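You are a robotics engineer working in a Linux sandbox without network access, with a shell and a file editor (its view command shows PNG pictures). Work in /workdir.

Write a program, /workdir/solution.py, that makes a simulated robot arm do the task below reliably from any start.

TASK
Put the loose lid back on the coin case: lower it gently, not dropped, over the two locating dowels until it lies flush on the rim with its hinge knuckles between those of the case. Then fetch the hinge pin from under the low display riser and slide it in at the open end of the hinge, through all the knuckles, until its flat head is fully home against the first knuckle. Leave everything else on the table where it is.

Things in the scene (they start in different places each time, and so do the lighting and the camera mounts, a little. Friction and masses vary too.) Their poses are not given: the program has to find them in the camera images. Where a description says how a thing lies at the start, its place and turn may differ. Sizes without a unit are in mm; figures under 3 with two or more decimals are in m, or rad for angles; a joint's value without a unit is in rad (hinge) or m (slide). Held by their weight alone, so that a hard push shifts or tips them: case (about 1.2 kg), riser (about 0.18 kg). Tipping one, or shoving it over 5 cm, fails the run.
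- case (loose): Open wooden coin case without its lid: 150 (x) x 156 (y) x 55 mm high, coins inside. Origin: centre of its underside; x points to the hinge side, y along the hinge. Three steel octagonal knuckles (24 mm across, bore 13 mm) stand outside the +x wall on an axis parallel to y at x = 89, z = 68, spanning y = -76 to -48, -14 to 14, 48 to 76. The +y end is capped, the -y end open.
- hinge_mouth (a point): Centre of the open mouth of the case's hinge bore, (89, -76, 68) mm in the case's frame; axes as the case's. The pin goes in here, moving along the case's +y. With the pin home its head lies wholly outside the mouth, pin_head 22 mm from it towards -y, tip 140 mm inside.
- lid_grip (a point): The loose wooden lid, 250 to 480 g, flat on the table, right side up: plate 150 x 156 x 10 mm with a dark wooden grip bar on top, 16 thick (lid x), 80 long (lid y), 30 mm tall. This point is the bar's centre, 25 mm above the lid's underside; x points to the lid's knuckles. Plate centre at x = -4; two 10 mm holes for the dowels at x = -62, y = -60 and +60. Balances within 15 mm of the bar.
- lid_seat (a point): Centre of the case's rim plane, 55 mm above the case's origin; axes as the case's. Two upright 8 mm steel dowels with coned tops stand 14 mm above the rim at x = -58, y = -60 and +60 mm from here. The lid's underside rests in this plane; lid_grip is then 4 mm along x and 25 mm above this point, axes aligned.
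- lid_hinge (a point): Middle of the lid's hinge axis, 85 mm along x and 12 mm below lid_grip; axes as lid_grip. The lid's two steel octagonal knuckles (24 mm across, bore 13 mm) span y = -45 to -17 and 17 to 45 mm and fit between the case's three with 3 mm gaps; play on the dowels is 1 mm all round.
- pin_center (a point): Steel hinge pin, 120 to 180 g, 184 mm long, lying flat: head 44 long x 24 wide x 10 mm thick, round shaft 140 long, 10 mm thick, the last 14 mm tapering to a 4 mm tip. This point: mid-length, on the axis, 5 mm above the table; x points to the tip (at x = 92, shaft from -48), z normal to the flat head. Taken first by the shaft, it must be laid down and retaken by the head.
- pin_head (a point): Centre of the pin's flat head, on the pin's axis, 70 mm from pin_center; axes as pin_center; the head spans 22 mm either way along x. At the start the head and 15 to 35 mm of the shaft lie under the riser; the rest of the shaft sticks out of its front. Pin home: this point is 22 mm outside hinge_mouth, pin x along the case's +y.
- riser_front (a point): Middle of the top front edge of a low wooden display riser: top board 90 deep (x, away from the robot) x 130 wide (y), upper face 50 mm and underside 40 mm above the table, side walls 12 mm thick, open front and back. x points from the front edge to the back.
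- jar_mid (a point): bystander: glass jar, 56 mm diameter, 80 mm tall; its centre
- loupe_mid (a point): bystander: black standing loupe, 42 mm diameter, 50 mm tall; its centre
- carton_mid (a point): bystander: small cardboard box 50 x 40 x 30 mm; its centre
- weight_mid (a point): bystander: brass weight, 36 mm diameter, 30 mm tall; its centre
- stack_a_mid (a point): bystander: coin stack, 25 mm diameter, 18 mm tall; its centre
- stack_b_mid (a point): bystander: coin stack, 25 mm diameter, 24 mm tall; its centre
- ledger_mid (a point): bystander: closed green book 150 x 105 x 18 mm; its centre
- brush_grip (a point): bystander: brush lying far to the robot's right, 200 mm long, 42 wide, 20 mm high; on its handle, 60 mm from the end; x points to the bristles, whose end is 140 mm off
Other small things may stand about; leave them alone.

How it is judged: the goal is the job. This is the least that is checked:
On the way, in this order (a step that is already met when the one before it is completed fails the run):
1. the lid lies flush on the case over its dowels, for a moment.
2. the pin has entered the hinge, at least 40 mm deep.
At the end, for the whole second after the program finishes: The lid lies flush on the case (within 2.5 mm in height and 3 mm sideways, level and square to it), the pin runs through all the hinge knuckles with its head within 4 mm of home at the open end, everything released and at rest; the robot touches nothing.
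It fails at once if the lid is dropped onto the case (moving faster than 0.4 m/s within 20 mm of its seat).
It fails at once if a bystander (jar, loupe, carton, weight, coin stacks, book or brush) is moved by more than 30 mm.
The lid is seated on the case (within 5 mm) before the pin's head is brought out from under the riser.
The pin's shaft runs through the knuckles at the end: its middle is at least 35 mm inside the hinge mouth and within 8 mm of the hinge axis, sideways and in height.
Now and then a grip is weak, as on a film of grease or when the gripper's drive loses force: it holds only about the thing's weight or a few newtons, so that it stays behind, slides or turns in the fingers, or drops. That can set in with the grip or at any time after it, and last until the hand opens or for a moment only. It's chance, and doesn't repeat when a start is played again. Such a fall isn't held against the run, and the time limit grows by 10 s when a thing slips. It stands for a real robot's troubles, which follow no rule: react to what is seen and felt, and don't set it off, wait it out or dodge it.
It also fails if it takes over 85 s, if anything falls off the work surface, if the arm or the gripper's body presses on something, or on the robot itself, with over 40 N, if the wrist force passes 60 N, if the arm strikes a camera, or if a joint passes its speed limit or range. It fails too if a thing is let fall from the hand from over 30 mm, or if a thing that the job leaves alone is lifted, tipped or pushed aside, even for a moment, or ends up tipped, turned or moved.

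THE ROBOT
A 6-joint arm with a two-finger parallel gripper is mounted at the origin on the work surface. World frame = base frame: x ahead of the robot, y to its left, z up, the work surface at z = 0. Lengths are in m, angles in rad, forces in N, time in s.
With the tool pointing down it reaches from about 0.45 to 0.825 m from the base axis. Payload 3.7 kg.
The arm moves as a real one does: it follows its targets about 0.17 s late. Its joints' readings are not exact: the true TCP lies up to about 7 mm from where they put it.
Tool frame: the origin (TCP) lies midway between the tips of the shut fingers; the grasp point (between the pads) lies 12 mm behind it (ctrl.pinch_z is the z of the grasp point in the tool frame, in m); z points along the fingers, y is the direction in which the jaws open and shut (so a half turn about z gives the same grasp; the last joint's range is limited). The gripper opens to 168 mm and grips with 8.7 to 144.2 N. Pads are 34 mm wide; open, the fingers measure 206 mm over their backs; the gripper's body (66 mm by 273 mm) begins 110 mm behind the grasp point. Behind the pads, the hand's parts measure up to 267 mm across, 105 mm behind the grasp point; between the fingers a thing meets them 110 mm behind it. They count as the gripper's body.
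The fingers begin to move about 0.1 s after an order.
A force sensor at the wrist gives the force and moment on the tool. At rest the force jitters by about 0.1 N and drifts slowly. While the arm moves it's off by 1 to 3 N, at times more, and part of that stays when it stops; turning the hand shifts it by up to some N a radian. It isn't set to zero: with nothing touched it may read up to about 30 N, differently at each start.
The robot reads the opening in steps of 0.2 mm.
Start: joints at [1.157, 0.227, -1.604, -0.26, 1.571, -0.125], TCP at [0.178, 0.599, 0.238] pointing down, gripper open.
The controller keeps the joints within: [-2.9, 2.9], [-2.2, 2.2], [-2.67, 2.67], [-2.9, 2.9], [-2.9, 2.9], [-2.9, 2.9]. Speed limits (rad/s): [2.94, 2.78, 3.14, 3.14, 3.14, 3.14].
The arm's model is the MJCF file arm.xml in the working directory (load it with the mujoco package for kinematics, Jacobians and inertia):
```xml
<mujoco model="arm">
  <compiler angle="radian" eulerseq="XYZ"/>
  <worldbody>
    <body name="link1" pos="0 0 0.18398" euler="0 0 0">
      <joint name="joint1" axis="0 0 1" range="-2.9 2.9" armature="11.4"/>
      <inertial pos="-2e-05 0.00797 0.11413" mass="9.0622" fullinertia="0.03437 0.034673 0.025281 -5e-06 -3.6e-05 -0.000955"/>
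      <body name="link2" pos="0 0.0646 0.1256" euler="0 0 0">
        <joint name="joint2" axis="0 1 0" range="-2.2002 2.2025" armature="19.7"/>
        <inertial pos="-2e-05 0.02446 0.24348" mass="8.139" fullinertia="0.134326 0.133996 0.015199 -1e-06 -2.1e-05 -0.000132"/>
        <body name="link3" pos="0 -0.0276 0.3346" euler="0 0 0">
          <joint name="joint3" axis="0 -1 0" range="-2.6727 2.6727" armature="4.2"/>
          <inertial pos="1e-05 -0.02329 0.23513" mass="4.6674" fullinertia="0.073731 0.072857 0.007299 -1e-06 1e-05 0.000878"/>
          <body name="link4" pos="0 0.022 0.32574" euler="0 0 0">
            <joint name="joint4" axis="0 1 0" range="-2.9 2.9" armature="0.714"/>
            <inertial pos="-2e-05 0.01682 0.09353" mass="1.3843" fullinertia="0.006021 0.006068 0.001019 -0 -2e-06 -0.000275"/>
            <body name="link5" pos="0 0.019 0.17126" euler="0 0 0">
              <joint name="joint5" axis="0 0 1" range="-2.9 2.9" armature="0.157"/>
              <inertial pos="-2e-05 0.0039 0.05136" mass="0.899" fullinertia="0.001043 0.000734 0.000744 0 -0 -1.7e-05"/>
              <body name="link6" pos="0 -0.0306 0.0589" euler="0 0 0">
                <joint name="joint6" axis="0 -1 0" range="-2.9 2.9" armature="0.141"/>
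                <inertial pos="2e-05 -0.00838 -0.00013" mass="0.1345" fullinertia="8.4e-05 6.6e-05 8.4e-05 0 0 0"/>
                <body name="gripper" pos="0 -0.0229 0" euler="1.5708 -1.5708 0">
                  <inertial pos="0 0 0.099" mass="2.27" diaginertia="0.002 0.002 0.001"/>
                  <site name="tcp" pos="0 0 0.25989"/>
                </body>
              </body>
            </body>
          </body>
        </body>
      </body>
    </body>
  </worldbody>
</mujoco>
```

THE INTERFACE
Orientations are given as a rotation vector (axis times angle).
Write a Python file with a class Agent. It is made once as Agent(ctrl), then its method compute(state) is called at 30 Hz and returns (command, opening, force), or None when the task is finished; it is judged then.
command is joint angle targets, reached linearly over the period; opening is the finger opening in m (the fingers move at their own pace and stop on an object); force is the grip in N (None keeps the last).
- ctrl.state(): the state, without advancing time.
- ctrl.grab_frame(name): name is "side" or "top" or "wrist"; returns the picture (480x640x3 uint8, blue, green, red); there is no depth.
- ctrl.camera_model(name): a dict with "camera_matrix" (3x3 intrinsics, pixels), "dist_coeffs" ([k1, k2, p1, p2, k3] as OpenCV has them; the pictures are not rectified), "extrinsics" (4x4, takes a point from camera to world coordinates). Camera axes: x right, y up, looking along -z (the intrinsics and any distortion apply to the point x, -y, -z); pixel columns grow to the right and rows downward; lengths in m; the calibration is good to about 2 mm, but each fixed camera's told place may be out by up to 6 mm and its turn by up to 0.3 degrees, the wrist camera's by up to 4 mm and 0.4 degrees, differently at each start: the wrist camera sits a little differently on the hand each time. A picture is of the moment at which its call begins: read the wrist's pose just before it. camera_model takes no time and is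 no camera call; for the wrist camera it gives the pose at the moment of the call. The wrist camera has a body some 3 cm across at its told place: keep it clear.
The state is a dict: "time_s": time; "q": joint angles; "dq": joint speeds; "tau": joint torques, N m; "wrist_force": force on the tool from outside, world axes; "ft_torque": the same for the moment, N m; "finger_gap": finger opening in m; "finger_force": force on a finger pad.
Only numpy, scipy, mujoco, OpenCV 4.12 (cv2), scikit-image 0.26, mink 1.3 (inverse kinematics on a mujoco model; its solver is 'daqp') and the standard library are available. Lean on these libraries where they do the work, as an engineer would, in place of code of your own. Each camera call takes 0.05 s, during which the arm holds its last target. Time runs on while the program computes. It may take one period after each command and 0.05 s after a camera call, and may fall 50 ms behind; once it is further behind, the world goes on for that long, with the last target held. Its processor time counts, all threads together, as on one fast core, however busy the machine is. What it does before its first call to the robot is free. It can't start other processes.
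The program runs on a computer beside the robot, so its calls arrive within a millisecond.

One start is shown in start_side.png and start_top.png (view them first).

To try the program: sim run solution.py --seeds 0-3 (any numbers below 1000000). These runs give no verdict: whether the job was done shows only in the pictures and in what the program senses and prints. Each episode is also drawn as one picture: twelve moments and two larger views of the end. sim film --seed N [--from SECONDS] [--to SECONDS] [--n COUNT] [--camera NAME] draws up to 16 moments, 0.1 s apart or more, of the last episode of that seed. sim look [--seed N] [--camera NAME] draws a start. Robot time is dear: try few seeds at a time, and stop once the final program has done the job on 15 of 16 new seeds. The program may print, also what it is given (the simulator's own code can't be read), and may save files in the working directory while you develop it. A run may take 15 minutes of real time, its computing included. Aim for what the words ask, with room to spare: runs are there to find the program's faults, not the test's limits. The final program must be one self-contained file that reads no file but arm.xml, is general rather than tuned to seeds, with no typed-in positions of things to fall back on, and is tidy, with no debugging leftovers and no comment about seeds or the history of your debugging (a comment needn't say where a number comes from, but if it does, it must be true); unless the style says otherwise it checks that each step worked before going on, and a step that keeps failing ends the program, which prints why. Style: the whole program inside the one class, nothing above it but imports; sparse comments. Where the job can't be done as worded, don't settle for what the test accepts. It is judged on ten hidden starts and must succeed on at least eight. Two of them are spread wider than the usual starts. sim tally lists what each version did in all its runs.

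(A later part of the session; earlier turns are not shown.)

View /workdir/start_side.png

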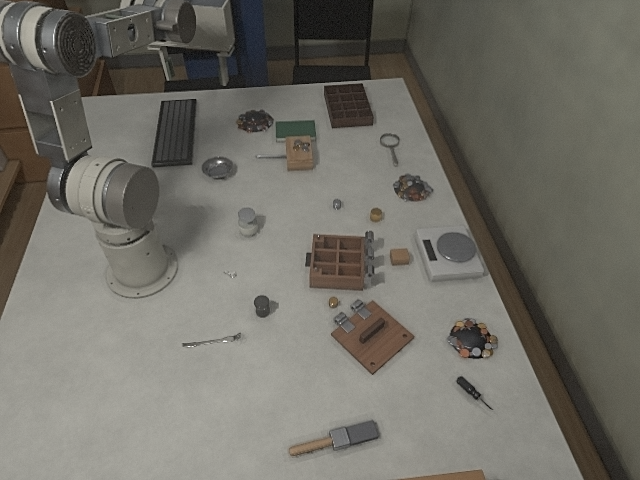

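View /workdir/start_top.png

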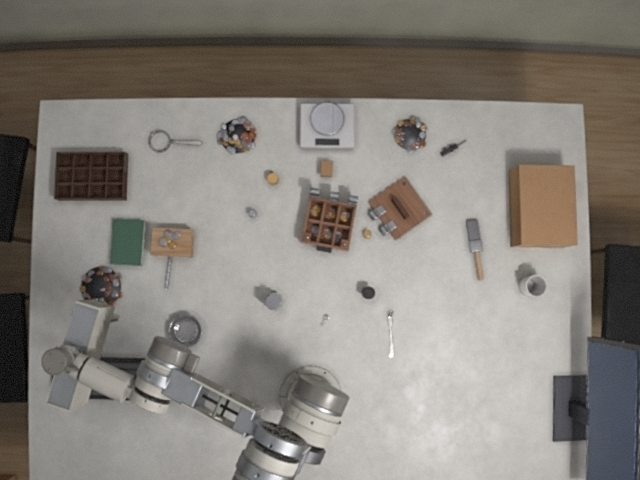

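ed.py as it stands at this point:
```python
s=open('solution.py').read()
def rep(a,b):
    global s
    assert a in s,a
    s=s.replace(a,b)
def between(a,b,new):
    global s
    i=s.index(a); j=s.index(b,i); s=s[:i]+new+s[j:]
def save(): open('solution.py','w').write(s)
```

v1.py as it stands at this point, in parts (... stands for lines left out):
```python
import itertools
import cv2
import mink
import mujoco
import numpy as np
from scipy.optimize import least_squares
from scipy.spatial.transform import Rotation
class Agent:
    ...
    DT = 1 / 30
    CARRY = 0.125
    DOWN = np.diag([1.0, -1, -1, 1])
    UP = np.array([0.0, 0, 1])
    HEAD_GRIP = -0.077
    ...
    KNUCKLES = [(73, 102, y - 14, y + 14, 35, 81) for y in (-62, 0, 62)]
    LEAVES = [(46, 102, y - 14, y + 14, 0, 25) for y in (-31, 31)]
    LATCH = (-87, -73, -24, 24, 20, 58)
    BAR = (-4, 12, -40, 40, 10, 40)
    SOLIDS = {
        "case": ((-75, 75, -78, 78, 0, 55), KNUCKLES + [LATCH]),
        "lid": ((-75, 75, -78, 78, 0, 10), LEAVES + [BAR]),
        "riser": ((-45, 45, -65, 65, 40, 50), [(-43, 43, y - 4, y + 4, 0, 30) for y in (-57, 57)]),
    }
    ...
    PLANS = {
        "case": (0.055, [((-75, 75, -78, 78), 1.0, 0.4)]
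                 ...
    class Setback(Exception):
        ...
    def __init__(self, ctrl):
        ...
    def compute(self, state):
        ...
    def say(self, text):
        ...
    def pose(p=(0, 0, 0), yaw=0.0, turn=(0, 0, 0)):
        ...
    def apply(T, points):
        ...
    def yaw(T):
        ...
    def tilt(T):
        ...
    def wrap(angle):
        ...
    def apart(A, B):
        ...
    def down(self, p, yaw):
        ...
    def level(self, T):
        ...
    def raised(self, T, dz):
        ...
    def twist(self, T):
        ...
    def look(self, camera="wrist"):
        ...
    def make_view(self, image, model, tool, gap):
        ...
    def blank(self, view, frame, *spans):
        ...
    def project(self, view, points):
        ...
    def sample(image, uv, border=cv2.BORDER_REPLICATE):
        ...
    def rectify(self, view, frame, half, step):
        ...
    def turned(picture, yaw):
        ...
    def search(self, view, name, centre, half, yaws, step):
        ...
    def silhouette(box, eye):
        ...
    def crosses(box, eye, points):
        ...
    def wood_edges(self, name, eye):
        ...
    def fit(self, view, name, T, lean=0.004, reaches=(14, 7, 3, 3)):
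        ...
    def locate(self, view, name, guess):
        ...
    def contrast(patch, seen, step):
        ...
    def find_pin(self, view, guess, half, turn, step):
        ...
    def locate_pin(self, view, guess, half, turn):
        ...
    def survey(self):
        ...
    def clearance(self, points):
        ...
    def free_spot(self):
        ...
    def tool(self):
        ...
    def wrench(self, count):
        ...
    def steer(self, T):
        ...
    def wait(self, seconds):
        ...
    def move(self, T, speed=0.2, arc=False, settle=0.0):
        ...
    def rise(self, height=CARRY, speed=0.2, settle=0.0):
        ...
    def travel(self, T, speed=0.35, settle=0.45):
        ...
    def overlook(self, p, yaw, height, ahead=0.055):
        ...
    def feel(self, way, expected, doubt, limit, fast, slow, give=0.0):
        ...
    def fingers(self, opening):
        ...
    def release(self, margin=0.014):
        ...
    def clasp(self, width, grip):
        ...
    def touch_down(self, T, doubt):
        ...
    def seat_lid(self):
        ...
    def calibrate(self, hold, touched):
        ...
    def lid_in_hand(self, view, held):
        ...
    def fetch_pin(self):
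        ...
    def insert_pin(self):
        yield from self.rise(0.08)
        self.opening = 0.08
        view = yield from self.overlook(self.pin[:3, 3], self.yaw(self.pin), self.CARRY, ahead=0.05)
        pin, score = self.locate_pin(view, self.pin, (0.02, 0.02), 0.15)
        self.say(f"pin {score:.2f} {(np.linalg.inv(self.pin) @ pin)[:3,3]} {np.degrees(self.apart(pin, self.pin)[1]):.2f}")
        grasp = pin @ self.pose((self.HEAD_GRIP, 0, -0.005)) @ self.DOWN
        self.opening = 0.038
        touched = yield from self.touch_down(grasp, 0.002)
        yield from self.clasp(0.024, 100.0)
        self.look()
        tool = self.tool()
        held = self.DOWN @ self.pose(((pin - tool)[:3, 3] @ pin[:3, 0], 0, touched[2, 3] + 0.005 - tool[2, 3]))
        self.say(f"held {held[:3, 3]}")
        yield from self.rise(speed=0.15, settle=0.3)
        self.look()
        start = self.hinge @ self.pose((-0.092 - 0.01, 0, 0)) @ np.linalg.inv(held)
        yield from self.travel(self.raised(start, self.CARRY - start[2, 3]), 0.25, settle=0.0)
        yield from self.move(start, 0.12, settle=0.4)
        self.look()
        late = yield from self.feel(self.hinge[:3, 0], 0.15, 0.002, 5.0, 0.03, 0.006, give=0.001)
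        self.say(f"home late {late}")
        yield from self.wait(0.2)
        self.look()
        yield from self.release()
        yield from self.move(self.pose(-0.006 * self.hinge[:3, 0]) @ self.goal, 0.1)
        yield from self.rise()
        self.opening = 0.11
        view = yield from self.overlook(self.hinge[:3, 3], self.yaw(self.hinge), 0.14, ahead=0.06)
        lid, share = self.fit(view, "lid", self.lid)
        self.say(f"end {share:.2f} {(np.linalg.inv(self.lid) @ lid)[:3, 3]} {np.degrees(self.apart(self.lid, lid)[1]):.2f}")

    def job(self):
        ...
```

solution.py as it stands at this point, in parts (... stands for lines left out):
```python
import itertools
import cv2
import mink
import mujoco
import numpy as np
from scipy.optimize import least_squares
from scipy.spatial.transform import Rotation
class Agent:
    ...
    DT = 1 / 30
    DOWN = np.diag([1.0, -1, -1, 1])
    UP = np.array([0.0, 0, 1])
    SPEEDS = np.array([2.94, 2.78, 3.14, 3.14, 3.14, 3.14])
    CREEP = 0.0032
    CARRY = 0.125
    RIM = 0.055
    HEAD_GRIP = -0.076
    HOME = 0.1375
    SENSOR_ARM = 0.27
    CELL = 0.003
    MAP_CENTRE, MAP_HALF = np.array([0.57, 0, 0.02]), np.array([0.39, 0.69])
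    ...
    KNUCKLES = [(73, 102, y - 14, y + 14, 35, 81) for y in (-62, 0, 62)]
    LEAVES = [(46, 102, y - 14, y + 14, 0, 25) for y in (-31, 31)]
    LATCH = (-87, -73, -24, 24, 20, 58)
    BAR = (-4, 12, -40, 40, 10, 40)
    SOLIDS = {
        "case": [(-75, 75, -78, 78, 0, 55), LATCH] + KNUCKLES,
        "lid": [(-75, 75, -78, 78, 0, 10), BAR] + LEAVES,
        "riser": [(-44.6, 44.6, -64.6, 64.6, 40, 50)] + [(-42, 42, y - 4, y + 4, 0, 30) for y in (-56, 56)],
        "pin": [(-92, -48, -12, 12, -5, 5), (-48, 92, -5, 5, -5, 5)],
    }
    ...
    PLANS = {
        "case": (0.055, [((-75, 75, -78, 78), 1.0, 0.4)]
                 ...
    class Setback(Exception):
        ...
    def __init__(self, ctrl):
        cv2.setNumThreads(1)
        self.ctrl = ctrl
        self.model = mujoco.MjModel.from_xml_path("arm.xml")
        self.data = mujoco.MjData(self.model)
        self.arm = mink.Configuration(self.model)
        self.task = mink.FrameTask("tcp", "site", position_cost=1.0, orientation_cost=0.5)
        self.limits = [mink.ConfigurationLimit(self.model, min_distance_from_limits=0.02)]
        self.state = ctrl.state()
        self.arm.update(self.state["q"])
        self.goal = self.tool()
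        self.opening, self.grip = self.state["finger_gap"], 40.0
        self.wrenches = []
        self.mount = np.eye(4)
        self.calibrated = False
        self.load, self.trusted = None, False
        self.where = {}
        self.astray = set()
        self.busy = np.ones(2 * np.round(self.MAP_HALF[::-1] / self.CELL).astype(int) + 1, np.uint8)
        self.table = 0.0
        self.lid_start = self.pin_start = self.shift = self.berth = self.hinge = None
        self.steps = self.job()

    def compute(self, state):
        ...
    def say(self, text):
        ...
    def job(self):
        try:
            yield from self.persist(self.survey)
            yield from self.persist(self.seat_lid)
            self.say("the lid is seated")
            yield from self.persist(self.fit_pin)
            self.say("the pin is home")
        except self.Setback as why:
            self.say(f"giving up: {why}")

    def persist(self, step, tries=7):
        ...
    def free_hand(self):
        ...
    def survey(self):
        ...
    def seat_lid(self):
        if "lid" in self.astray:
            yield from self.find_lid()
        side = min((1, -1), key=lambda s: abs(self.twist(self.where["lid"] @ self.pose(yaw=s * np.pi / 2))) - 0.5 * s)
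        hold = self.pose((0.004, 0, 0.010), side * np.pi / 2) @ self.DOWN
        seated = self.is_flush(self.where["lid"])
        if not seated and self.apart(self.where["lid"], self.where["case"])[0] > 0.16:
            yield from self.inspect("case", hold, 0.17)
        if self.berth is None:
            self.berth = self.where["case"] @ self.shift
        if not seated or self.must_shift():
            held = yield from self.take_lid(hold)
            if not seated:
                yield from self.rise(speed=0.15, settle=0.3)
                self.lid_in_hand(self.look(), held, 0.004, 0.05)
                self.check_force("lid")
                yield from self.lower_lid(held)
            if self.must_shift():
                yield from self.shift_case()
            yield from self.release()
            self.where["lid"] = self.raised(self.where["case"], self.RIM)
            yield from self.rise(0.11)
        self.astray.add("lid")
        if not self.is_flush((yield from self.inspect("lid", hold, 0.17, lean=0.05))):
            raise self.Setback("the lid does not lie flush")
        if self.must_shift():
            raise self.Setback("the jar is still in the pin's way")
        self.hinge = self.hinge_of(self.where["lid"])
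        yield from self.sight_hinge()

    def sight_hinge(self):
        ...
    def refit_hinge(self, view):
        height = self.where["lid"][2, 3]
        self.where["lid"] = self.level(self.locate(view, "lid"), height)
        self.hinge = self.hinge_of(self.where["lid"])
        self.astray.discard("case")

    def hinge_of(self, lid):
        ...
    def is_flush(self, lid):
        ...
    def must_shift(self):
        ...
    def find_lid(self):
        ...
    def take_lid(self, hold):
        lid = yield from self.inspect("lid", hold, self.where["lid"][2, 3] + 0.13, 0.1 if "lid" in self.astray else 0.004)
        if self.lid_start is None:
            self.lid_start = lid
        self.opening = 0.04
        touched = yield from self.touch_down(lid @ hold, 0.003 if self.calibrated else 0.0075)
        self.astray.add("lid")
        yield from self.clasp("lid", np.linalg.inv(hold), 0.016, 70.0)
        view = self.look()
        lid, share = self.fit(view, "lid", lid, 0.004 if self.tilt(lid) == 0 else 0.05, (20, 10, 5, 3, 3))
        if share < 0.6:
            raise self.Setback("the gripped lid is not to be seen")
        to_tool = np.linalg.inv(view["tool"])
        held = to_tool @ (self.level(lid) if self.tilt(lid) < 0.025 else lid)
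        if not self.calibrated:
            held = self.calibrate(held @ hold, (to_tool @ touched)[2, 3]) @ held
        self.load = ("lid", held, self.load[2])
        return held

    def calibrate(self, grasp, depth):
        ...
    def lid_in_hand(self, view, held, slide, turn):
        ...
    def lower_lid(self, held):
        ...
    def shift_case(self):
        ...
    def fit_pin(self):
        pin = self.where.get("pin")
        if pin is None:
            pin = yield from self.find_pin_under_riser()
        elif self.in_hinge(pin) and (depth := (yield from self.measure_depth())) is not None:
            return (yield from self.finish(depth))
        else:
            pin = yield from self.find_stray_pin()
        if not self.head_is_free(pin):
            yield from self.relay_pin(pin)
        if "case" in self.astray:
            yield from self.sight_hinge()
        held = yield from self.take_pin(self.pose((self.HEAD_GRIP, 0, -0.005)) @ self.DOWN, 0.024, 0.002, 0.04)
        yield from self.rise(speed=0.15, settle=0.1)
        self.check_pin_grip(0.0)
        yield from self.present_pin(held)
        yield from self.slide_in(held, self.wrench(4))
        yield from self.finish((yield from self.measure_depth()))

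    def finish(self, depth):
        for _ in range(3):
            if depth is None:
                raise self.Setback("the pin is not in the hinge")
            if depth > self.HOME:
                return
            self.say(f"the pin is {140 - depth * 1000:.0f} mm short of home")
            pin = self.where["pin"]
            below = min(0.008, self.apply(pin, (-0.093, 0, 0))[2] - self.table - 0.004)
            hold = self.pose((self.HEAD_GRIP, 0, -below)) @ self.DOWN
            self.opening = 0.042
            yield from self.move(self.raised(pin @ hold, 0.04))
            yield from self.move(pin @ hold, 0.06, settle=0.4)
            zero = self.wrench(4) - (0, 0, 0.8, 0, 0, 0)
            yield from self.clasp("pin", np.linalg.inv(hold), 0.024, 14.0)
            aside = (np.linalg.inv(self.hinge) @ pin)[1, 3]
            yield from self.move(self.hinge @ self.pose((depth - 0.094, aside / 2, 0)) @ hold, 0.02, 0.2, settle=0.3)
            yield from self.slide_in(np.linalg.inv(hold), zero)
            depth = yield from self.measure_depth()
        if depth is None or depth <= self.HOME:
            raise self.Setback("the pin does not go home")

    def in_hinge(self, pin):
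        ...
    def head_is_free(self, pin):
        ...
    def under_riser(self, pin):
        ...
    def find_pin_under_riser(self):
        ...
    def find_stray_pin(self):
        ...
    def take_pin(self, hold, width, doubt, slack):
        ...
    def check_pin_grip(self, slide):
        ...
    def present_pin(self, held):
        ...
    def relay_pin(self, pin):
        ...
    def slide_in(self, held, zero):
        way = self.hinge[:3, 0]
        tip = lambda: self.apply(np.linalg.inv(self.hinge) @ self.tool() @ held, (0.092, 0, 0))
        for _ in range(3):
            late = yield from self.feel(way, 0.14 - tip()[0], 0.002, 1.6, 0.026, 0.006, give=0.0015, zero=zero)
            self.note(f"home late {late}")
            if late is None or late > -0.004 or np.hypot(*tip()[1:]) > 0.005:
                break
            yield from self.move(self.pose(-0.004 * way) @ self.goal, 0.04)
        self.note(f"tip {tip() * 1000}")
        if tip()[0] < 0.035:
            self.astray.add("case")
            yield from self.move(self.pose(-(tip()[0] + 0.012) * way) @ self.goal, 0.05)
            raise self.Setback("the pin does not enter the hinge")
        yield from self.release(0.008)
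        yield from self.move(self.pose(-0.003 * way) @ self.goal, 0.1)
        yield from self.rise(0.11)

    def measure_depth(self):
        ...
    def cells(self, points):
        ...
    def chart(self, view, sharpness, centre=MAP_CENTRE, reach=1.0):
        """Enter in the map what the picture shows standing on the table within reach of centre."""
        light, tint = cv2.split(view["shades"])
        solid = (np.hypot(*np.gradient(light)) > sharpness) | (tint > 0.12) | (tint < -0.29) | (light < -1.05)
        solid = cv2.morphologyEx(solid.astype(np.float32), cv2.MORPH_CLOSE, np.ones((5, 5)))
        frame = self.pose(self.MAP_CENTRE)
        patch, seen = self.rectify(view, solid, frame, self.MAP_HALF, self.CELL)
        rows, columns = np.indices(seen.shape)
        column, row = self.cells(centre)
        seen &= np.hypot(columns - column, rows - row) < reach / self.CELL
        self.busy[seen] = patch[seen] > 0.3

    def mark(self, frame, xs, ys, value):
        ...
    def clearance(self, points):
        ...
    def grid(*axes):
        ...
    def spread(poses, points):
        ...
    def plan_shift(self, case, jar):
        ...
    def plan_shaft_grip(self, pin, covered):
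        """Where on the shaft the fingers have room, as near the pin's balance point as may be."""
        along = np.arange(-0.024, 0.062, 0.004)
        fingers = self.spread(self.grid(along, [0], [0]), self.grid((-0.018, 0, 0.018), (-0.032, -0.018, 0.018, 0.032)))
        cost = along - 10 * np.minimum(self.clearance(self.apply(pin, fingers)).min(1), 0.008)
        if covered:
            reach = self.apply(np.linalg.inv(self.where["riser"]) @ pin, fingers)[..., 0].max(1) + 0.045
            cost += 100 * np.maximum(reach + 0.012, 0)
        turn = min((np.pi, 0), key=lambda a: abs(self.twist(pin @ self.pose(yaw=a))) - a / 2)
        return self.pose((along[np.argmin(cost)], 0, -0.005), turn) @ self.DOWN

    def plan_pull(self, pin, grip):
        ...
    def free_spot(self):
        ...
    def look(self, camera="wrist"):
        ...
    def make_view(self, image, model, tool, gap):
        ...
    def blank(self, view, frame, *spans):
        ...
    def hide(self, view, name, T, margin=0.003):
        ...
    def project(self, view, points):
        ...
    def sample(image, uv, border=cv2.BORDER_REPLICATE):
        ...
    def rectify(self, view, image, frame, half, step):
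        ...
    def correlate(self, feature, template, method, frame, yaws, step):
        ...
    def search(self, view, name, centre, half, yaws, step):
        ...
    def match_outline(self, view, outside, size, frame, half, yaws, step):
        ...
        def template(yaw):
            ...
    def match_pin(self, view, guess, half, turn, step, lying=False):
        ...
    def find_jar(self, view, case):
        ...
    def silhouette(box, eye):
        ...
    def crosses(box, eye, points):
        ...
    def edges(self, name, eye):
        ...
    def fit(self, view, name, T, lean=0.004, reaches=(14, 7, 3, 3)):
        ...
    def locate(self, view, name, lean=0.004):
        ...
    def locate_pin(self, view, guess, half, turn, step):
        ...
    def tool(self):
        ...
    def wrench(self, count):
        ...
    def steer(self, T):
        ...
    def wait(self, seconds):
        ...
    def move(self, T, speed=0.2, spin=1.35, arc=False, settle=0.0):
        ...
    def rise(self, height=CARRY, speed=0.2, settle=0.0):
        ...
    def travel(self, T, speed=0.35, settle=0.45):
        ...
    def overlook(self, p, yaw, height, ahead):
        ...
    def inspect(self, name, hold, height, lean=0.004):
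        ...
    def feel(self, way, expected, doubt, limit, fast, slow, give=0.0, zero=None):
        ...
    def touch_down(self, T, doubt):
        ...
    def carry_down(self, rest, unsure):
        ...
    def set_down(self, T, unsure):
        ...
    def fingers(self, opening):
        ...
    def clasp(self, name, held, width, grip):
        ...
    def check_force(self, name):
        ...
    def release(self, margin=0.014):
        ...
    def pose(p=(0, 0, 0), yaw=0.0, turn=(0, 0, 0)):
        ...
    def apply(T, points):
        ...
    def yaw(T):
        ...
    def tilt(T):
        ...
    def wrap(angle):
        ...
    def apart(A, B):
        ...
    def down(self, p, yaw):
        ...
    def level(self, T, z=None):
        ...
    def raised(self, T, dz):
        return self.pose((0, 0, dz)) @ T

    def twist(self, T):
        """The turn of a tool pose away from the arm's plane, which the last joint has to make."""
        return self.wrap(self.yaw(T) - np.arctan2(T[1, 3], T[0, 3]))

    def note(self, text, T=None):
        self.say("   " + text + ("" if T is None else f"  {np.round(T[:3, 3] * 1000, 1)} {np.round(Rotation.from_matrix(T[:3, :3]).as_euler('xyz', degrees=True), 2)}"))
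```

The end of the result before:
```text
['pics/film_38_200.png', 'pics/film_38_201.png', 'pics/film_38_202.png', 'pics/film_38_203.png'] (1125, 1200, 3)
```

```bash
cd /workdir && cp solution.py keep/with_notes.py && cat > e11.py <<'EOF'
import ed,re
from ed import *
ed.s=ed.s[:ed.s.index("\n    def note(self")]
ed.s=re.sub(r'(?m)^ *self\.note\(.*\n','',ed.s)
rep("        self.astray = set()\n","        self.lid_moved = self.case_moved = False\n")
rep('''        if "lid" in self.astray:
''','''        if self.lid_moved:
''')
rep('''        self.astray.add("lid")
        if not self.is_flush(''','''        if not self.is_flush(''')
rep('''self.astray.discard("case")''','''self.case_moved = False''')
rep('''        lid = yield from self.inspect("lid", hold, self.where["lid"][2, 3] + 0.13, 0.1 if "lid" in self.astray else 0.004)''',
'''        lid = yield from self.inspect("lid", hold, self.where["lid"][2, 3] + 0.13, 0.1 if self.lid_moved else 0.004)''')
rep('''self.astray.add("lid")''','''self.lid_moved = True''')
rep('''if "case" in self.astray:''','''if self.case_moved:''')
rep('''self.astray.add("case")''','''self.case_moved = True''')
rep("(-0.032, -0.018, 0.018, 0.032)","(-0.035, -0.018, 0.018, 0.035)")
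rep("self.opening = 0.042","self.opening = 0.038")
rep('''            yield from self.persist(self.fit_pin)
            self.say("the pin is home")''','''            depth = yield from self.persist(self.fit_pin)
            self.say(f"the pin is home, its tip {depth * 1000:.1f} mm in, and the lid lies flush")''')
rep('''        yield from self.finish((yield from self.measure_depth()))''','''        return (yield from self.finish((yield from self.measure_depth())))''')
between('''    def finish(self, depth):''','''            self.say(f"the pin is {140''','''    def finish(self, depth):
        """Push home a pin that has stopped short, taking it afresh by its head."""
        for pushes in itertools.count():
            if depth is None:
                raise self.Setback("the pin is not in the hinge")
            if depth > self.HOME:
                return depth
            if pushes == 3:
                raise self.Setback("the pin does not go home")
''')
rep('''        if depth is None or depth <= self.HOME:
            raise self.Setback("the pin does not go home")
''','')
rep(''', and the lid lies flush")''','''")''')
save()
EOF
python e11.py; awk 'length>120{print FILENAME": "FNR": "$0}' solution.py; sim run --help; python -m pyflakes solution.py 2>&1 | head
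```

```text
solution.py: 297:         play = 0.001 / np.linalg.norm(self.apply(change, (-0.058, 0, 0)) + (0.058, 0, 0) + 0.06 * self.UP * self.yaw(change))
solution.py: 360:         points = self.apply(np.linalg.inv(self.where["riser"]) @ pin, np.outer(np.linspace(-0.094, 0.094, 11), (1, 0, 0)))
solution.py: 546:                              self.grid(np.linspace(-0.075, 0.1, 13), (-0.078, 0.078)), self.grid([-0.087], (-0.024, 0.024))])
solution.py: 620:                 self.blank(view, tool, (-0.024, 0.024), (side * (gap / 2 - 0.005), side * (gap / 2 + 0.026)), (-0.1, 0.004))
solution.py: 630:         view["shades"] = np.dstack([np.log(light + 0.05), 3 * np.clip((blue - (green + red) / 2) / (light + 0.02), -0.1, 0.1)])
solution.py: 682:         patch, seen = self.rectify(view, view["image"], self.pose(centre + height * self.UP), np.add(half, n * step), step)
solution.py: 696:         shades, seen = self.rectify(view, view["shades"] * np.float32((1, 2)), frame, np.add(half, (nx * step, ny * step)), step)
usage: sim run [-h] [--seeds SEEDS] [--film] program

positional arguments:
  program

options:
  -h, --help     show this help message and exit
  --seeds SEEDS
  --film
```

```bash
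cd /workdir && cat > e12.py <<'EOF'
from ed import *
rep('''        play = 0.001 / np.linalg.norm(self.apply(change, (-0.058, 0, 0)) + (0.058, 0, 0) + 0.06 * self.UP * self.yaw(change))
''','''        dowel_travel = self.apply(change, (-0.058, 0, 0)) + (0.058, 0, 0.06 * self.yaw(change))
        play = 0.001 / np.linalg.norm(dowel_travel)
''')
rep('''        points = self.apply(np.linalg.inv(self.where["riser"]) @ pin, np.outer(np.linspace(-0.094, 0.094, 11), (1, 0, 0)))
''','''        axis = self.grid(np.linspace(-0.094, 0.094, 11), [0], [0])
        points = self.apply(np.linalg.inv(self.where["riser"]) @ pin, axis)
''')
rep('''(-0.078, 0.078)), self.grid([-0.087], (-0.024, 0.024))])''','''(-0.078, 0.078)),
                             self.grid([-0.087], (-0.024, 0.024))])''')
rep('''                self.blank(view, tool, (-0.024, 0.024), (side * (gap / 2 - 0.005), side * (gap / 2 + 0.026)), (-0.1, 0.004))
''','''                finger = side * (gap / 2 - 0.005), side * (gap / 2 + 0.026)
                self.blank(view, tool, (-0.024, 0.024), finger, (-0.1, 0.004))
''')
rep('''        view["shades"] = np.dstack([np.log(light + 0.05), 3 * np.clip((blue - (green + red) / 2) / (light + 0.02), -0.1, 0.1)])
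''','''        blueness = np.clip((blue - (green + red) / 2) / (light + 0.02), -0.1, 0.1)
        view["shades"] = np.dstack([np.log(light + 0.05), 6 * blueness])
''')
rep("(tint > 0.12) | (tint < -0.29)","(tint > 0.24) | (tint < -0.58)")
rep('''view["shades"] * np.float32((1, 2))''','''view["shades"]''')
rep('''        patch, seen = self.rectify(view, view["image"], self.pose(centre + height * self.UP), np.add(half, n * step), step)
''','''        frame = self.pose(centre + height * self.UP)
        patch, seen = self.rectify(view, view["image"], frame, np.add(half, n * step), step)
''')
save()
EOF
python e12.py; awk 'length>120{print FILENAME": "FNR": "$0}' solution.py; sed -n 50,480p solution.py
```

```text
    class Setback(Exception):
        pass

    def __init__(self, ctrl):
        cv2.setNumThreads(1)
        self.ctrl = ctrl
        self.model = mujoco.MjModel.from_xml_path("arm.xml")
        self.data = mujoco.MjData(self.model)
        self.arm = mink.Configuration(self.model)
        self.task = mink.FrameTask("tcp", "site", position_cost=1.0, orientation_cost=0.5)
        self.limits = [mink.ConfigurationLimit(self.model, min_distance_from_limits=0.02)]
        self.state = ctrl.state()
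        self.arm.update(self.state["q"])
        self.goal = self.tool()
        self.opening, self.grip = self.state["finger_gap"], 40.0
        self.wrenches = []
        self.mount = np.eye(4)
        self.calibrated = False
        self.load, self.trusted = None, False
        self.where = {}
        self.lid_moved = self.case_moved = False
        self.busy = np.ones(2 * np.round(self.MAP_HALF[::-1] / self.CELL).astype(int) + 1, np.uint8)
        self.table = 0.0
        self.lid_start = self.pin_start = self.shift = self.berth = self.hinge = None
        self.steps = self.job()

    def compute(self, state):
        self.state = state
        self.wrenches.append(np.r_[state["wrist_force"], state["ft_torque"]])
        try:
            next(self.steps)
        except StopIteration:
            return None
        return self.arm.q, self.opening, self.grip

    def say(self, text):
        print(f"{self.state['time_s']:5.1f} s  {text}")

    # ---- the job

    def job(self):
        try:
            yield from self.persist(self.survey)
            yield from self.persist(self.seat_lid)
            self.say("the lid is seated")
            depth = yield from self.persist(self.fit_pin)
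            self.say(f"the pin is home, its tip {depth * 1000:.1f} mm in")
        except self.Setback as why:
            self.say(f"giving up: {why}")

    def persist(self, step, tries=7):
        for attempt in range(tries):
            try:
                if attempt:
                    yield from self.free_hand()
                return (yield from step())
            except self.Setback as why:
                if attempt == tries - 1:
                    raise
                self.say(f"trying again: {why}")

    def free_hand(self):
        """After a setback, put down whatever is still held and get clear."""
        self.trusted = False
        if self.load:
            name, held, _ = self.load
            now, start = self.goal @ held, self.lid_start if name == "lid" else self.pin_start
            if self.goal[2, 3] < self.table + 0.045 or np.linalg.norm((now - start)[:2, 3]) < 0.015:
                rest = self.level(now, self.table + (0.005 if name == "pin" else 0))
                yield from self.set_down(rest @ np.linalg.inv(held), unsure=True)
            else:
                places = [start] if name == "lid" else [start, self.free_spot()]
                yield from self.carry_down(min(places, key=lambda T: self.apart(T, now)[0]), unsure=True)
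        elif self.state["finger_gap"] > 0.003 and self.opening == 0:
            yield from self.release()
        yield from self.rise()

    def survey(self):
        top = self.look("top")
        self.chart(top, 0.022)
        for name, yaws in (("lid", range(0, 360, 8)), ("case", range(-66, 67, 6)), ("riser", range(-77, 78, 7))):
            T, score = self.search(top, name, self.MAP_CENTRE * (1, 1, 0), (0.26, 0.6), np.radians(yaws), 0.005)
            if score < 0.35:
                raise self.Setback(f"the top camera does not show the {name}")
            self.hide(top, name, T)
            self.where[name] = T
        rough = self.where["case"]
        self.opening = 0.168
        view = yield from self.overlook(self.apply(rough, (0.075, -0.04, 0)), self.yaw(rough), 0.26, ahead=0.055)
        case = self.locate(view, "case")
        offset = (case - rough)[:3, 3]
        self.busy = np.roll(self.busy, np.round(offset[1::-1] / self.CELL).astype(int), axis=(0, 1))
        for name in ("lid", "riser"):
            self.where[name] = self.pose(offset) @ self.where[name]
        self.mark(self.where["lid"], (-0.087, 0.112), (-0.09, 0.09), 0)
        self.mark(case, (-0.11, 0.125), (-0.105, 0.105), 0)
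        self.hide(view, "case", case)
        self.hide(view, "lid", self.where["lid"], 0.012)
        self.chart(view, 0.07, case[:3, 3], 0.17)
        self.shift = self.plan_shift(case, self.find_jar(view, case))
        for T in (case, case @ self.shift):
            self.mark(T, (-0.087, 0.102), (-0.08, 0.08), 1)

    # ---- the lid

    def seat_lid(self):
        if self.lid_moved:
            yield from self.find_lid()
        side = min((1, -1), key=lambda s: abs(self.twist(self.where["lid"] @ self.pose(yaw=s * np.pi / 2))) - 0.5 * s)
        hold = self.pose((0.004, 0, 0.010), side * np.pi / 2) @ self.DOWN
        seated = self.is_flush(self.where["lid"])
        if not seated and self.apart(self.where["lid"], self.where["case"])[0] > 0.16:
            yield from self.inspect("case", hold, 0.17)
        if self.berth is None:
            self.berth = self.where["case"] @ self.shift
        if not seated or self.must_shift():
            held = yield from self.take_lid(hold)
            if not seated:
                yield from self.rise(speed=0.15, settle=0.3)
                self.lid_in_hand(self.look(), held, 0.004, 0.05)
                self.check_force("lid")
                yield from self.lower_lid(held)
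            if self.must_shift():
                yield from self.shift_case()
            yield from self.release()
            self.where["lid"] = self.raised(self.where["case"], self.RIM)
            yield from self.rise(0.11)
        if not self.is_flush((yield from self.inspect("lid", hold, 0.17, lean=0.05))):
            raise self.Setback("the lid does not lie flush")
        if self.must_shift():
            raise self.Setback("the jar is still in the pin's way")
        self.hinge = self.hinge_of(self.where["lid"])
        yield from self.sight_hinge()

    def sight_hinge(self):
        """Measure the hinge from close to where the pin will start, so that the arm's errors mostly cancel."""
        self.opening = 0.11
        view = yield from self.overlook(self.hinge[:3, 3], self.yaw(self.hinge), 0.115, ahead=0.08)
        self.refit_hinge(view)

    def refit_hinge(self, view):
        height = self.where["lid"][2, 3]
        self.where["lid"] = self.level(self.locate(view, "lid"), height)
        self.hinge = self.hinge_of(self.where["lid"])
        self.case_moved = False

    def hinge_of(self, lid):
        return self.level(lid) @ self.pose((0.089, -0.076, 0.013), np.pi / 2)

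    def is_flush(self, lid):
        """Only a lid that is over its dowels can lie level at the rim's height. If so, it shows where the case is."""
        case = self.where["case"]
        heights = self.apply(lid, [(-0.058, -0.06, 0), (-0.058, 0.06, 0), (0.075, 0, 0)])[:, 2] - case[2, 3] - self.RIM
        if abs(heights).max() > 0.0025 or self.apart(lid, case)[1] > 0.6:
            return False
        self.where["case"] = self.level(lid, case[2, 3])
        return True

    def must_shift(self):
        distance, angle = self.apart(self.where["case"], self.berth)
        return not np.allclose(self.shift, np.eye(4)) and distance + 0.2 * angle > 0.008

    def find_lid(self):
        """Look for a lid that has fallen, on or beside the case: where it was last felt, then where it came from."""
        self.opening = 0.168
        for last in (self.where["lid"], self.lid_start):
            view = yield from self.overlook(last[:3, 3], np.arctan2(last[1, 3], last[0, 3]), 0.26, ahead=0.02)
            beside = dict(view, clear=view["clear"].copy())
            self.hide(beside, "case", self.where["case"])
            fits = []
            for picture, lift in ((beside, 0), (beside, 0.025), (view, 0.03), (view, 0.06)):
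                centre = np.r_[last[:2, 3], self.table + lift]
                rough, _ = self.search(picture, "lid", centre, (0.22, 0.22), np.radians(range(0, 360, 6)), 0.005)
                lid, share = self.fit(view, "lid", rough, 0.2, (16, 10, 6, 3, 3))
                leaves = self.apply(lid, self.grid((0.054, 0.066), (-0.031, 0.031), [0.012]))
                steel = self.sample(view["wood"], self.project(view, leaves[None])).max() < 0.1
                fits.append((lid, share * steel))
            lid, share = max(fits, key=lambda fit: fit[1])
            if share > 0.5:
                self.where["lid"] = lid
                return
        raise self.Setback("the lid is not to be seen the right way up")

    def take_lid(self, hold):
        lid = yield from self.inspect("lid", hold, self.where["lid"][2, 3] + 0.13, 0.1 if self.lid_moved else 0.004)
        if self.lid_start is None:
            self.lid_start = lid
        self.opening = 0.04
        touched = yield from self.touch_down(lid @ hold, 0.003 if self.calibrated else 0.0075)
        self.lid_moved = True
        yield from self.clasp("lid", np.linalg.inv(hold), 0.016, 70.0)
        view = self.look()
        lid, share = self.fit(view, "lid", lid, 0.004 if self.tilt(lid) == 0 else 0.05, (20, 10, 5, 3, 3))
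        if share < 0.6:
            raise self.Setback("the gripped lid is not to be seen")
        to_tool = np.linalg.inv(view["tool"])
        held = to_tool @ (self.level(lid) if self.tilt(lid) < 0.025 else lid)
        if not self.calibrated:
            held = self.calibrate(held @ hold, (to_tool @ touched)[2, 3]) @ held
        self.load = ("lid", held, self.load[2])
        return held

    def calibrate(self, grasp, depth):
        """Correct the wrist camera's mount: the gripped bar lies midway between the jaws, on the touched plate."""
        fix = self.pose(yaw=-self.yaw(grasp))
        fix[1:3, 3] = np.array([0, depth]) - (fix @ grasp)[1:3, 3]
        self.mount, self.calibrated = fix, True
        self.table -= fix[2, 3]
        self.lid_start = self.raised(self.lid_start, -fix[2, 3])
        case = self.where["case"]
        hand = self.down(case[:3, 3], self.yaw(case) + self.yaw(np.linalg.inv(self.lid_start) @ self.goal))
        self.where["case"] = self.level(self.pose(hand[:3, :3] @ fix[:3, 3]) @ case @ self.pose(yaw=-self.yaw(fix)))
        return fix

    def lid_in_hand(self, view, held, slide, turn):
        lid, share = self.fit(view, "lid", view["tool"] @ held, 0.05, (24, 12, 6, 3, 3))
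        now = np.linalg.inv(view["tool"]) @ lid
        distance, angle = self.apart(now, held)
        if share < 0.38 or distance > slide or angle > turn:
            raise self.Setback("the lid has slipped in the fingers")
        return held if distance < 0.0016 and angle < 0.045 else now

    def lower_lid(self, held):
        above = lambda dz: self.raised(self.where["case"], self.RIM + dz) @ np.linalg.inv(held)
        for _ in range(2):
            yield from self.rise(0.11)
            yield from self.travel(above(0.065) @ self.pose((-0.055, 0, 0)), 0.25)
            view = self.look()
            held = self.lid_in_hand(view, held, 0.012, 0.12)
            self.hide(view, "lid", view["tool"] @ held)
            case, share = self.fit(view, "case", self.where["case"], reaches=(24, 12, 6, 3, 3))
            if share < 0.6:
                raise self.Setback("the case is not where it was")
            distance, angle = self.apart(self.level(case), self.where["case"])
            if distance > 0.0015 or angle > 0.015:
                self.where["case"] = self.level(case)
            yield from self.move(above(0.036), 0.15, settle=0.3)
            late = yield from self.feel(-self.UP, 0.036, 0.003, 6.0, 0.016, 0.006, give=0.001)
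            if late is None or late > -0.004:
                return
        raise self.Setback("the lid does not go down over the dowels")

    def shift_case(self):
        """Draw the case by its seated lid until the pin's way is clear of the jar."""
        self.say("turning the case a little: the jar stands in the pin's way")
        case, start = self.where["case"], self.raised(self.goal, 0.0015)
        change = np.linalg.inv(case) @ self.berth
        dowel_travel = self.apply(change, (-0.058, 0, 0)) + (0.058, 0, 0.06 * self.yaw(change))
        play = 0.001 / np.linalg.norm(dowel_travel)
        yield from self.move(start)
        for share in (1 + play, 1):
            moved = case @ self.pose(share * change[:3, 3] * (1, 1, 0), share * self.yaw(change))
            yield from self.move(moved @ np.linalg.inv(case) @ start, 0.025, spin=0.2, settle=0.3)
        self.where["case"] = moved
        yield from self.feel(-self.UP, 0.0015, 0.002, 6.0, 0.006, 0.006)

    # ---- the pin

    def fit_pin(self):
        pin = self.where.get("pin")
        if pin is None:
            pin = yield from self.find_pin_under_riser()
        elif self.in_hinge(pin) and (depth := (yield from self.measure_depth())) is not None:
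            return (yield from self.finish(depth))
        else:
            pin = yield from self.find_stray_pin()
        if not self.head_is_free(pin):
            yield from self.relay_pin(pin)
        if self.case_moved:
            yield from self.sight_hinge()
        held = yield from self.take_pin(self.pose((self.HEAD_GRIP, 0, -0.005)) @ self.DOWN, 0.024, 0.002, 0.04)
        yield from self.rise(speed=0.15, settle=0.1)
        self.check_pin_grip(0.0)
        yield from self.present_pin(held)
        yield from self.slide_in(held, self.wrench(4))
        return (yield from self.finish((yield from self.measure_depth())))

    def finish(self, depth):
        """Push home a pin that has stopped short, taking it afresh by its head."""
        for pushes in itertools.count():
            if depth is None:
                raise self.Setback("the pin is not in the hinge")
            if depth > self.HOME:
                return depth
            if pushes == 3:
                raise self.Setback("the pin does not go home")
            self.say(f"the pin is {140 - depth * 1000:.0f} mm short of home")
            pin = self.where["pin"]
            below = min(0.008, self.apply(pin, (-0.093, 0, 0))[2] - self.table - 0.004)
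            hold = self.pose((self.HEAD_GRIP, 0, -below)) @ self.DOWN
            self.opening = 0.038
            yield from self.move(self.raised(pin @ hold, 0.04))
            yield from self.move(pin @ hold, 0.06, settle=0.4)
            zero = self.wrench(4) - (0, 0, 0.8, 0, 0, 0)
            yield from self.clasp("pin", np.linalg.inv(hold), 0.024, 14.0)
            aside = (np.linalg.inv(self.hinge) @ pin)[1, 3]
            yield from self.move(self.hinge @ self.pose((depth - 0.094, aside / 2, 0)) @ hold, 0.02, 0.2, settle=0.3)
            yield from self.slide_in(np.linalg.inv(hold), zero)
            depth = yield from self.measure_depth()

    def in_hinge(self, pin):
        tip = self.apply(np.linalg.inv(self.hinge) @ pin, (0.092, 0, 0))
        return tip[0] > 0.005 and np.hypot(*tip[1:]) < 0.02

    def head_is_free(self, pin):
        head = pin @ self.pose((self.HEAD_GRIP, 0, 0))
        return (self.clearance(head[None, None, :3, 3])[0, 0] > 0.045 and not self.under_riser(pin)
                and abs(self.twist(head)) < 2.5 and 0.45 < np.hypot(*head[:2, 3]) < 0.8
                and abs(pin[2, 3] - self.table) < 0.012 and self.tilt(pin) == 0)

    def under_riser(self, pin):
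        axis = self.grid(np.linspace(-0.094, 0.094, 11), [0], [0])
        points = self.apply(np.linalg.inv(self.where["riser"]) @ pin, axis)
        return (abs(points) < (0.046, 0.06, 0.03)).all(1).any()

    def find_pin_under_riser(self):
        self.opening = 0.168
        rough = self.where["riser"]
        view = yield from self.overlook(self.apply(rough, (-0.045, 0, 0)), self.yaw(rough), 0.22, ahead=0.07)
        riser = self.locate(view, "riser")
        self.hide(view, "riser", riser)
        pin = self.locate_pin(view, riser @ self.pose((-0.068, 0, 0.005), np.pi), (0.025, 0.04), 0.4, 0.0012)
        self.mark(pin, (-0.03, 0.11), (-0.025, 0.025), 0)
        self.hide(view, "pin", pin, 0.016)
        self.chart(view, 0.07, self.apply(riser, (-0.15, 0, 0)), 0.13)
        return pin

    def find_stray_pin(self):
        """Look for a pin that has fallen, on the table or on the lid."""
        self.opening = 0.168
        last, lid = self.where["pin"], self.where["lid"]
        view = yield from self.overlook(last[:3, 3], np.arctan2(last[1, 3], last[0, 3]), 0.26, ahead=0.02)
        self.blank(view, self.hinge, (0, 0.152), (-0.014, 0.014), (-0.012, 0.012))
        low = dict(view, clear=view["clear"].copy())
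        self.hide(low, "riser", self.where["riser"])
        self.hide(low, "lid", lid)
        found = []
        for picture, centre, half, weight in ((low, self.level(last, self.table + 0.005), 0.15, 1.0),
                                              (view, self.raised(lid, 0.015), 0.07, 0.7)):
            rough, _ = self.match_pin(picture, centre, (half, half), np.pi, 0.0025, lying=True)
            pin, score = self.match_pin(picture, rough, (0.012, 0.008), 0.06, 0.001, lying=True)
            found.append((pin, weight * score))
        pin, score = max(found, key=lambda match: match[1])
        if score < 0.1:
            raise self.Setback("the pin is not to be seen")
        self.where["pin"] = pin
        return pin

    def take_pin(self, hold, width, doubt, slack):
        """Grip the pin, which may lie up to slack along its axis from where it was last known."""
        self.opening = width + 0.022
        pin = self.where["pin"]
        yield from self.travel(self.raised(pin @ hold, 0.085), settle=0.35)
        view = self.look()
        if self.under_riser(pin):
            self.hide(view, "riser", self.where["riser"], 0.004)
        pin = self.locate_pin(view, pin, (slack, 0.014), 0.1, 0.0008)
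        touched = yield from self.touch_down(pin @ hold, doubt)
        if abs(touched[2, 3] - self.table) < 0.012:
            self.table = touched[2, 3]
        yield from self.clasp("pin", np.linalg.inv(hold), width, 100.0)
        held = np.linalg.inv(hold @ self.pose((0, 0, touched[2, 3] - self.tool()[2, 3])))
        held[0, 3] = (np.linalg.inv(self.tool()) @ pin)[0, 3]
        self.load, self.pin_start = ("pin", held, self.load[2]), self.level(pin, self.table + 0.005)
        return held

    def check_pin_grip(self, slide):
        """Check that the pin still sits in the fingers as it was taken, give or take slide along its axis."""
        self.check_force("pin")
        view, (name, held, gap) = self.look(), self.load
        expected = view["tool"] @ held
        pin, score = self.match_pin(view, expected, (slide, 0.002), 0.02 if slide else 0.008, 0.001)
        rival = 0.65 * self.match_pin(view, pin, (0.006, 0.01), 0.08, 0.001)[1]
        if not slide:
            hanging = expected @ self.pose((self.HEAD_GRIP, 0, 0), 0, (0, 0.7, 0)) @ self.pose((-self.HEAD_GRIP, 0, 0))
            rival = max(rival, self.match_pin(view, hanging, (0, 0.002), 0.008, 0.001)[1])
        if score < max(0.05, rival):
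            raise self.Setback("the pin has slipped in the fingers")
        held = held @ self.pose(((np.linalg.inv(expected) @ pin)[0, 3], 0, 0))
        self.load, self.where["pin"] = (name, held, gap), view["tool"] @ held

    def present_pin(self, held):
        """Bring the tip before the hinge's mouth by way of the first knuckle's top, which lifts a drooping pin."""
        tip_at = lambda depth, dz: self.hinge @ self.pose((depth - 0.092, 0, dz)) @ np.linalg.inv(held)
        yield from self.travel(tip_at(0.024, 0.065), 0.25, settle=0.35)
        self.check_pin_grip(0.0)
        zero = self.wrench(3)
        yield from self.move(tip_at(0.024, 0.0185), 0.09, settle=0.35)
        lifting = (self.wrench(3) - zero)[3:] @ -self.hinge[:3, 1]
        if lifting > 0.2:
            self.say("levelling the pin on the knuckle")
            yield from self.move(tip_at(0.024, 0.0165), 0.02)
            for self.grip in (15.0, 100.0):
                yield from self.wait(0.4)
        self.check_force("pin")
        yield from self.move(tip_at(-0.008, 0.022), 0.12)
        yield from self.move(tip_at(-0.008, 0), 0.1, settle=0.35)

    def relay_pin(self, pin):
        """Take the pin by its shaft and lay it down where its head can be gripped."""
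        covered = self.under_riser(pin)
        hold = self.plan_shaft_grip(pin, covered)
        yield from self.take_pin(hold, 0.010, 0.004, 0.0)
        if covered:
            clear = self.plan_pull(self.where["pin"], hold[:3, 3]) @ hold
            yield from self.move(self.raised(self.goal, 0.018), 0.1, settle=0.1)
            yield from self.move(self.level(clear, self.goal[2, 3]) @ self.DOWN, 0.1, spin=0.6, settle=0.25)
            self.check_pin_grip(0.025)
            if self.under_riser(self.where["pin"]):
                raise self.Setback("the pin's head is still under the riser")
            self.pin_start = self.level(self.where["pin"], self.table + 0.005)
        yield from self.rise(speed=0.15)
        yield from self.carry_down(self.free_spot(), unsure=False)
        self.where["pin"] = self.level(self.where["pin"], self.table + 0.005)

    def slide_in(self, held, zero):
        way = self.hinge[:3, 0]
        tip = lambda: self.apply(np.linalg.inv(self.hinge) @ self.tool() @ held, (0.092, 0, 0))
        for _ in range(3):
            late = yield from self.feel(way, 0.14 - tip()[0], 0.002, 1.6, 0.026, 0.006, give=0.0015, zero=zero)
            if late is None or late > -0.004 or np.hypot(*tip()[1:]) > 0.005:
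                break
            yield from self.move(self.pose(-0.004 * way) @ self.goal, 0.04)
        if tip()[0] < 0.035:
            self.case_moved = True
            yield from self.move(self.pose(-(tip()[0] + 0.012) * way) @ self.goal, 0.05)
            raise self.Setback("the pin does not enter the hinge")
        yield from self.release(0.008)
        yield from self.move(self.pose(-0.003 * way) @ self.goal, 0.1)
        yield from self.rise(0.11)
```

```bash
cd /workdir && cat > e13.py <<'EOF'
from ed import *
rep(" and self.tilt(pin) == 0)",")")
rep("        self.lid_moved = self.case_moved = False\n","        self.lid_moved = False\n")
rep("        self.case_moved = False\n","")
rep("            self.case_moved = True\n","")
between('''        pin = self.where.get("pin")''','''        held = yield from self.take_pin(self.pose((self.HEAD''','''        again = "pin" in self.where
        if again and self.in_hinge(self.where["pin"]) and (depth := (yield from self.measure_depth())) is not None:
            return (yield from self.finish(depth))
        pin = yield from (self.find_stray_pin() if again else self.find_pin_under_riser())
        if not self.head_is_free(pin):
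            yield from self.relay_pin(pin)
        if again:
            yield from self.sight_hinge()
''')
rep("        self.goal = self.tool()\n        self.opening","        self.goal = self.home = self.tool()\n        self.opening")
rep('''    def survey(self):
''','''    def survey(self):
        if self.goal is not self.home:
            yield from self.travel(self.home)
''')
save()
EOF
python e13.py; cat > ends.py <<'EOF'
import cv2,glob,os,sys,numpy as np
o=[]
for s in sys.argv[1:]:
    f=max(glob.glob(f'pics/film_*_{s}.png'),key=os.path.getmtime); im=cv2.imread(f)[675:].copy(); cv2.putText(im,s,(10,440),0,1,(0,0,255),2); o.append(im)
while len(o)%2:o.append(0*o[0])
cv2.imwrite('m.png',np.vstack([np.hstack(o[i:i+2]) for i in range(0,len(o),2)]))
EOF
sim run solution.py --seeds 300-303; python ends.py 300 301 302 303
```

View /workdir/m.png

```text
seed 300: ran (58.37 s, 0.95 s of it while the program computed)
  peaks (forces smoothed over 0.04 s; joint_speed as a share of its limit): {'wrist_N': 23.59, 'joint_speed': 0.77}
  printed:
     20.8 s  the lid is seated
     56.7 s  the pin is home, its tip 139.0 mm in
seed 301: ran (59.33 s, 1.01 s of it while the program computed)
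  peaks (forces smoothed over 0.04 s; joint_speed as a share of its limit): {'wrist_N': 20.39, 'joint_speed': 0.77}
  printed:
     23.6 s  the lid is seated
     57.6 s  the pin is home, its tip 140.0 mm in
seed 302: ran (80.51 s, 2.21 s of it while the program computed)
  peaks (forces smoothed over 0.04 s; joint_speed as a share of its limit): {'wrist_N': 24.57, 'joint_speed': 0.77}
  printed:
     17.5 s  turning the case a little: the jar stands in the pin's way
     23.1 s  the lid is seated
     47.9 s  levelling the pin on the knuckle
     49.6 s  trying again: the grip on the pin is weak
     78.9 s  the pin is home, its tip 140.5 mm in
seed 303: ran (61.1 s, 0.95 s of it while the program computed)
  peaks (forces smoothed over 0.04 s; joint_speed as a share of its limit): {'wrist_N': 23.72, 'joint_speed': 0.77}
  printed:
     23.8 s  the lid is seated
     59.5 s  the pin is home, its tip 141.0 mm in
seed 300 drawn, picture: /workdir/pics/film_42_300.png
seed 301 drawn, picture: /workdir/pics/film_42_301.png
seed 302 drawn, picture: /workdir/pics/film_42_302.png
seed 303 drawn, picture: /workdir/pics/film_42_303.png
4 run
```

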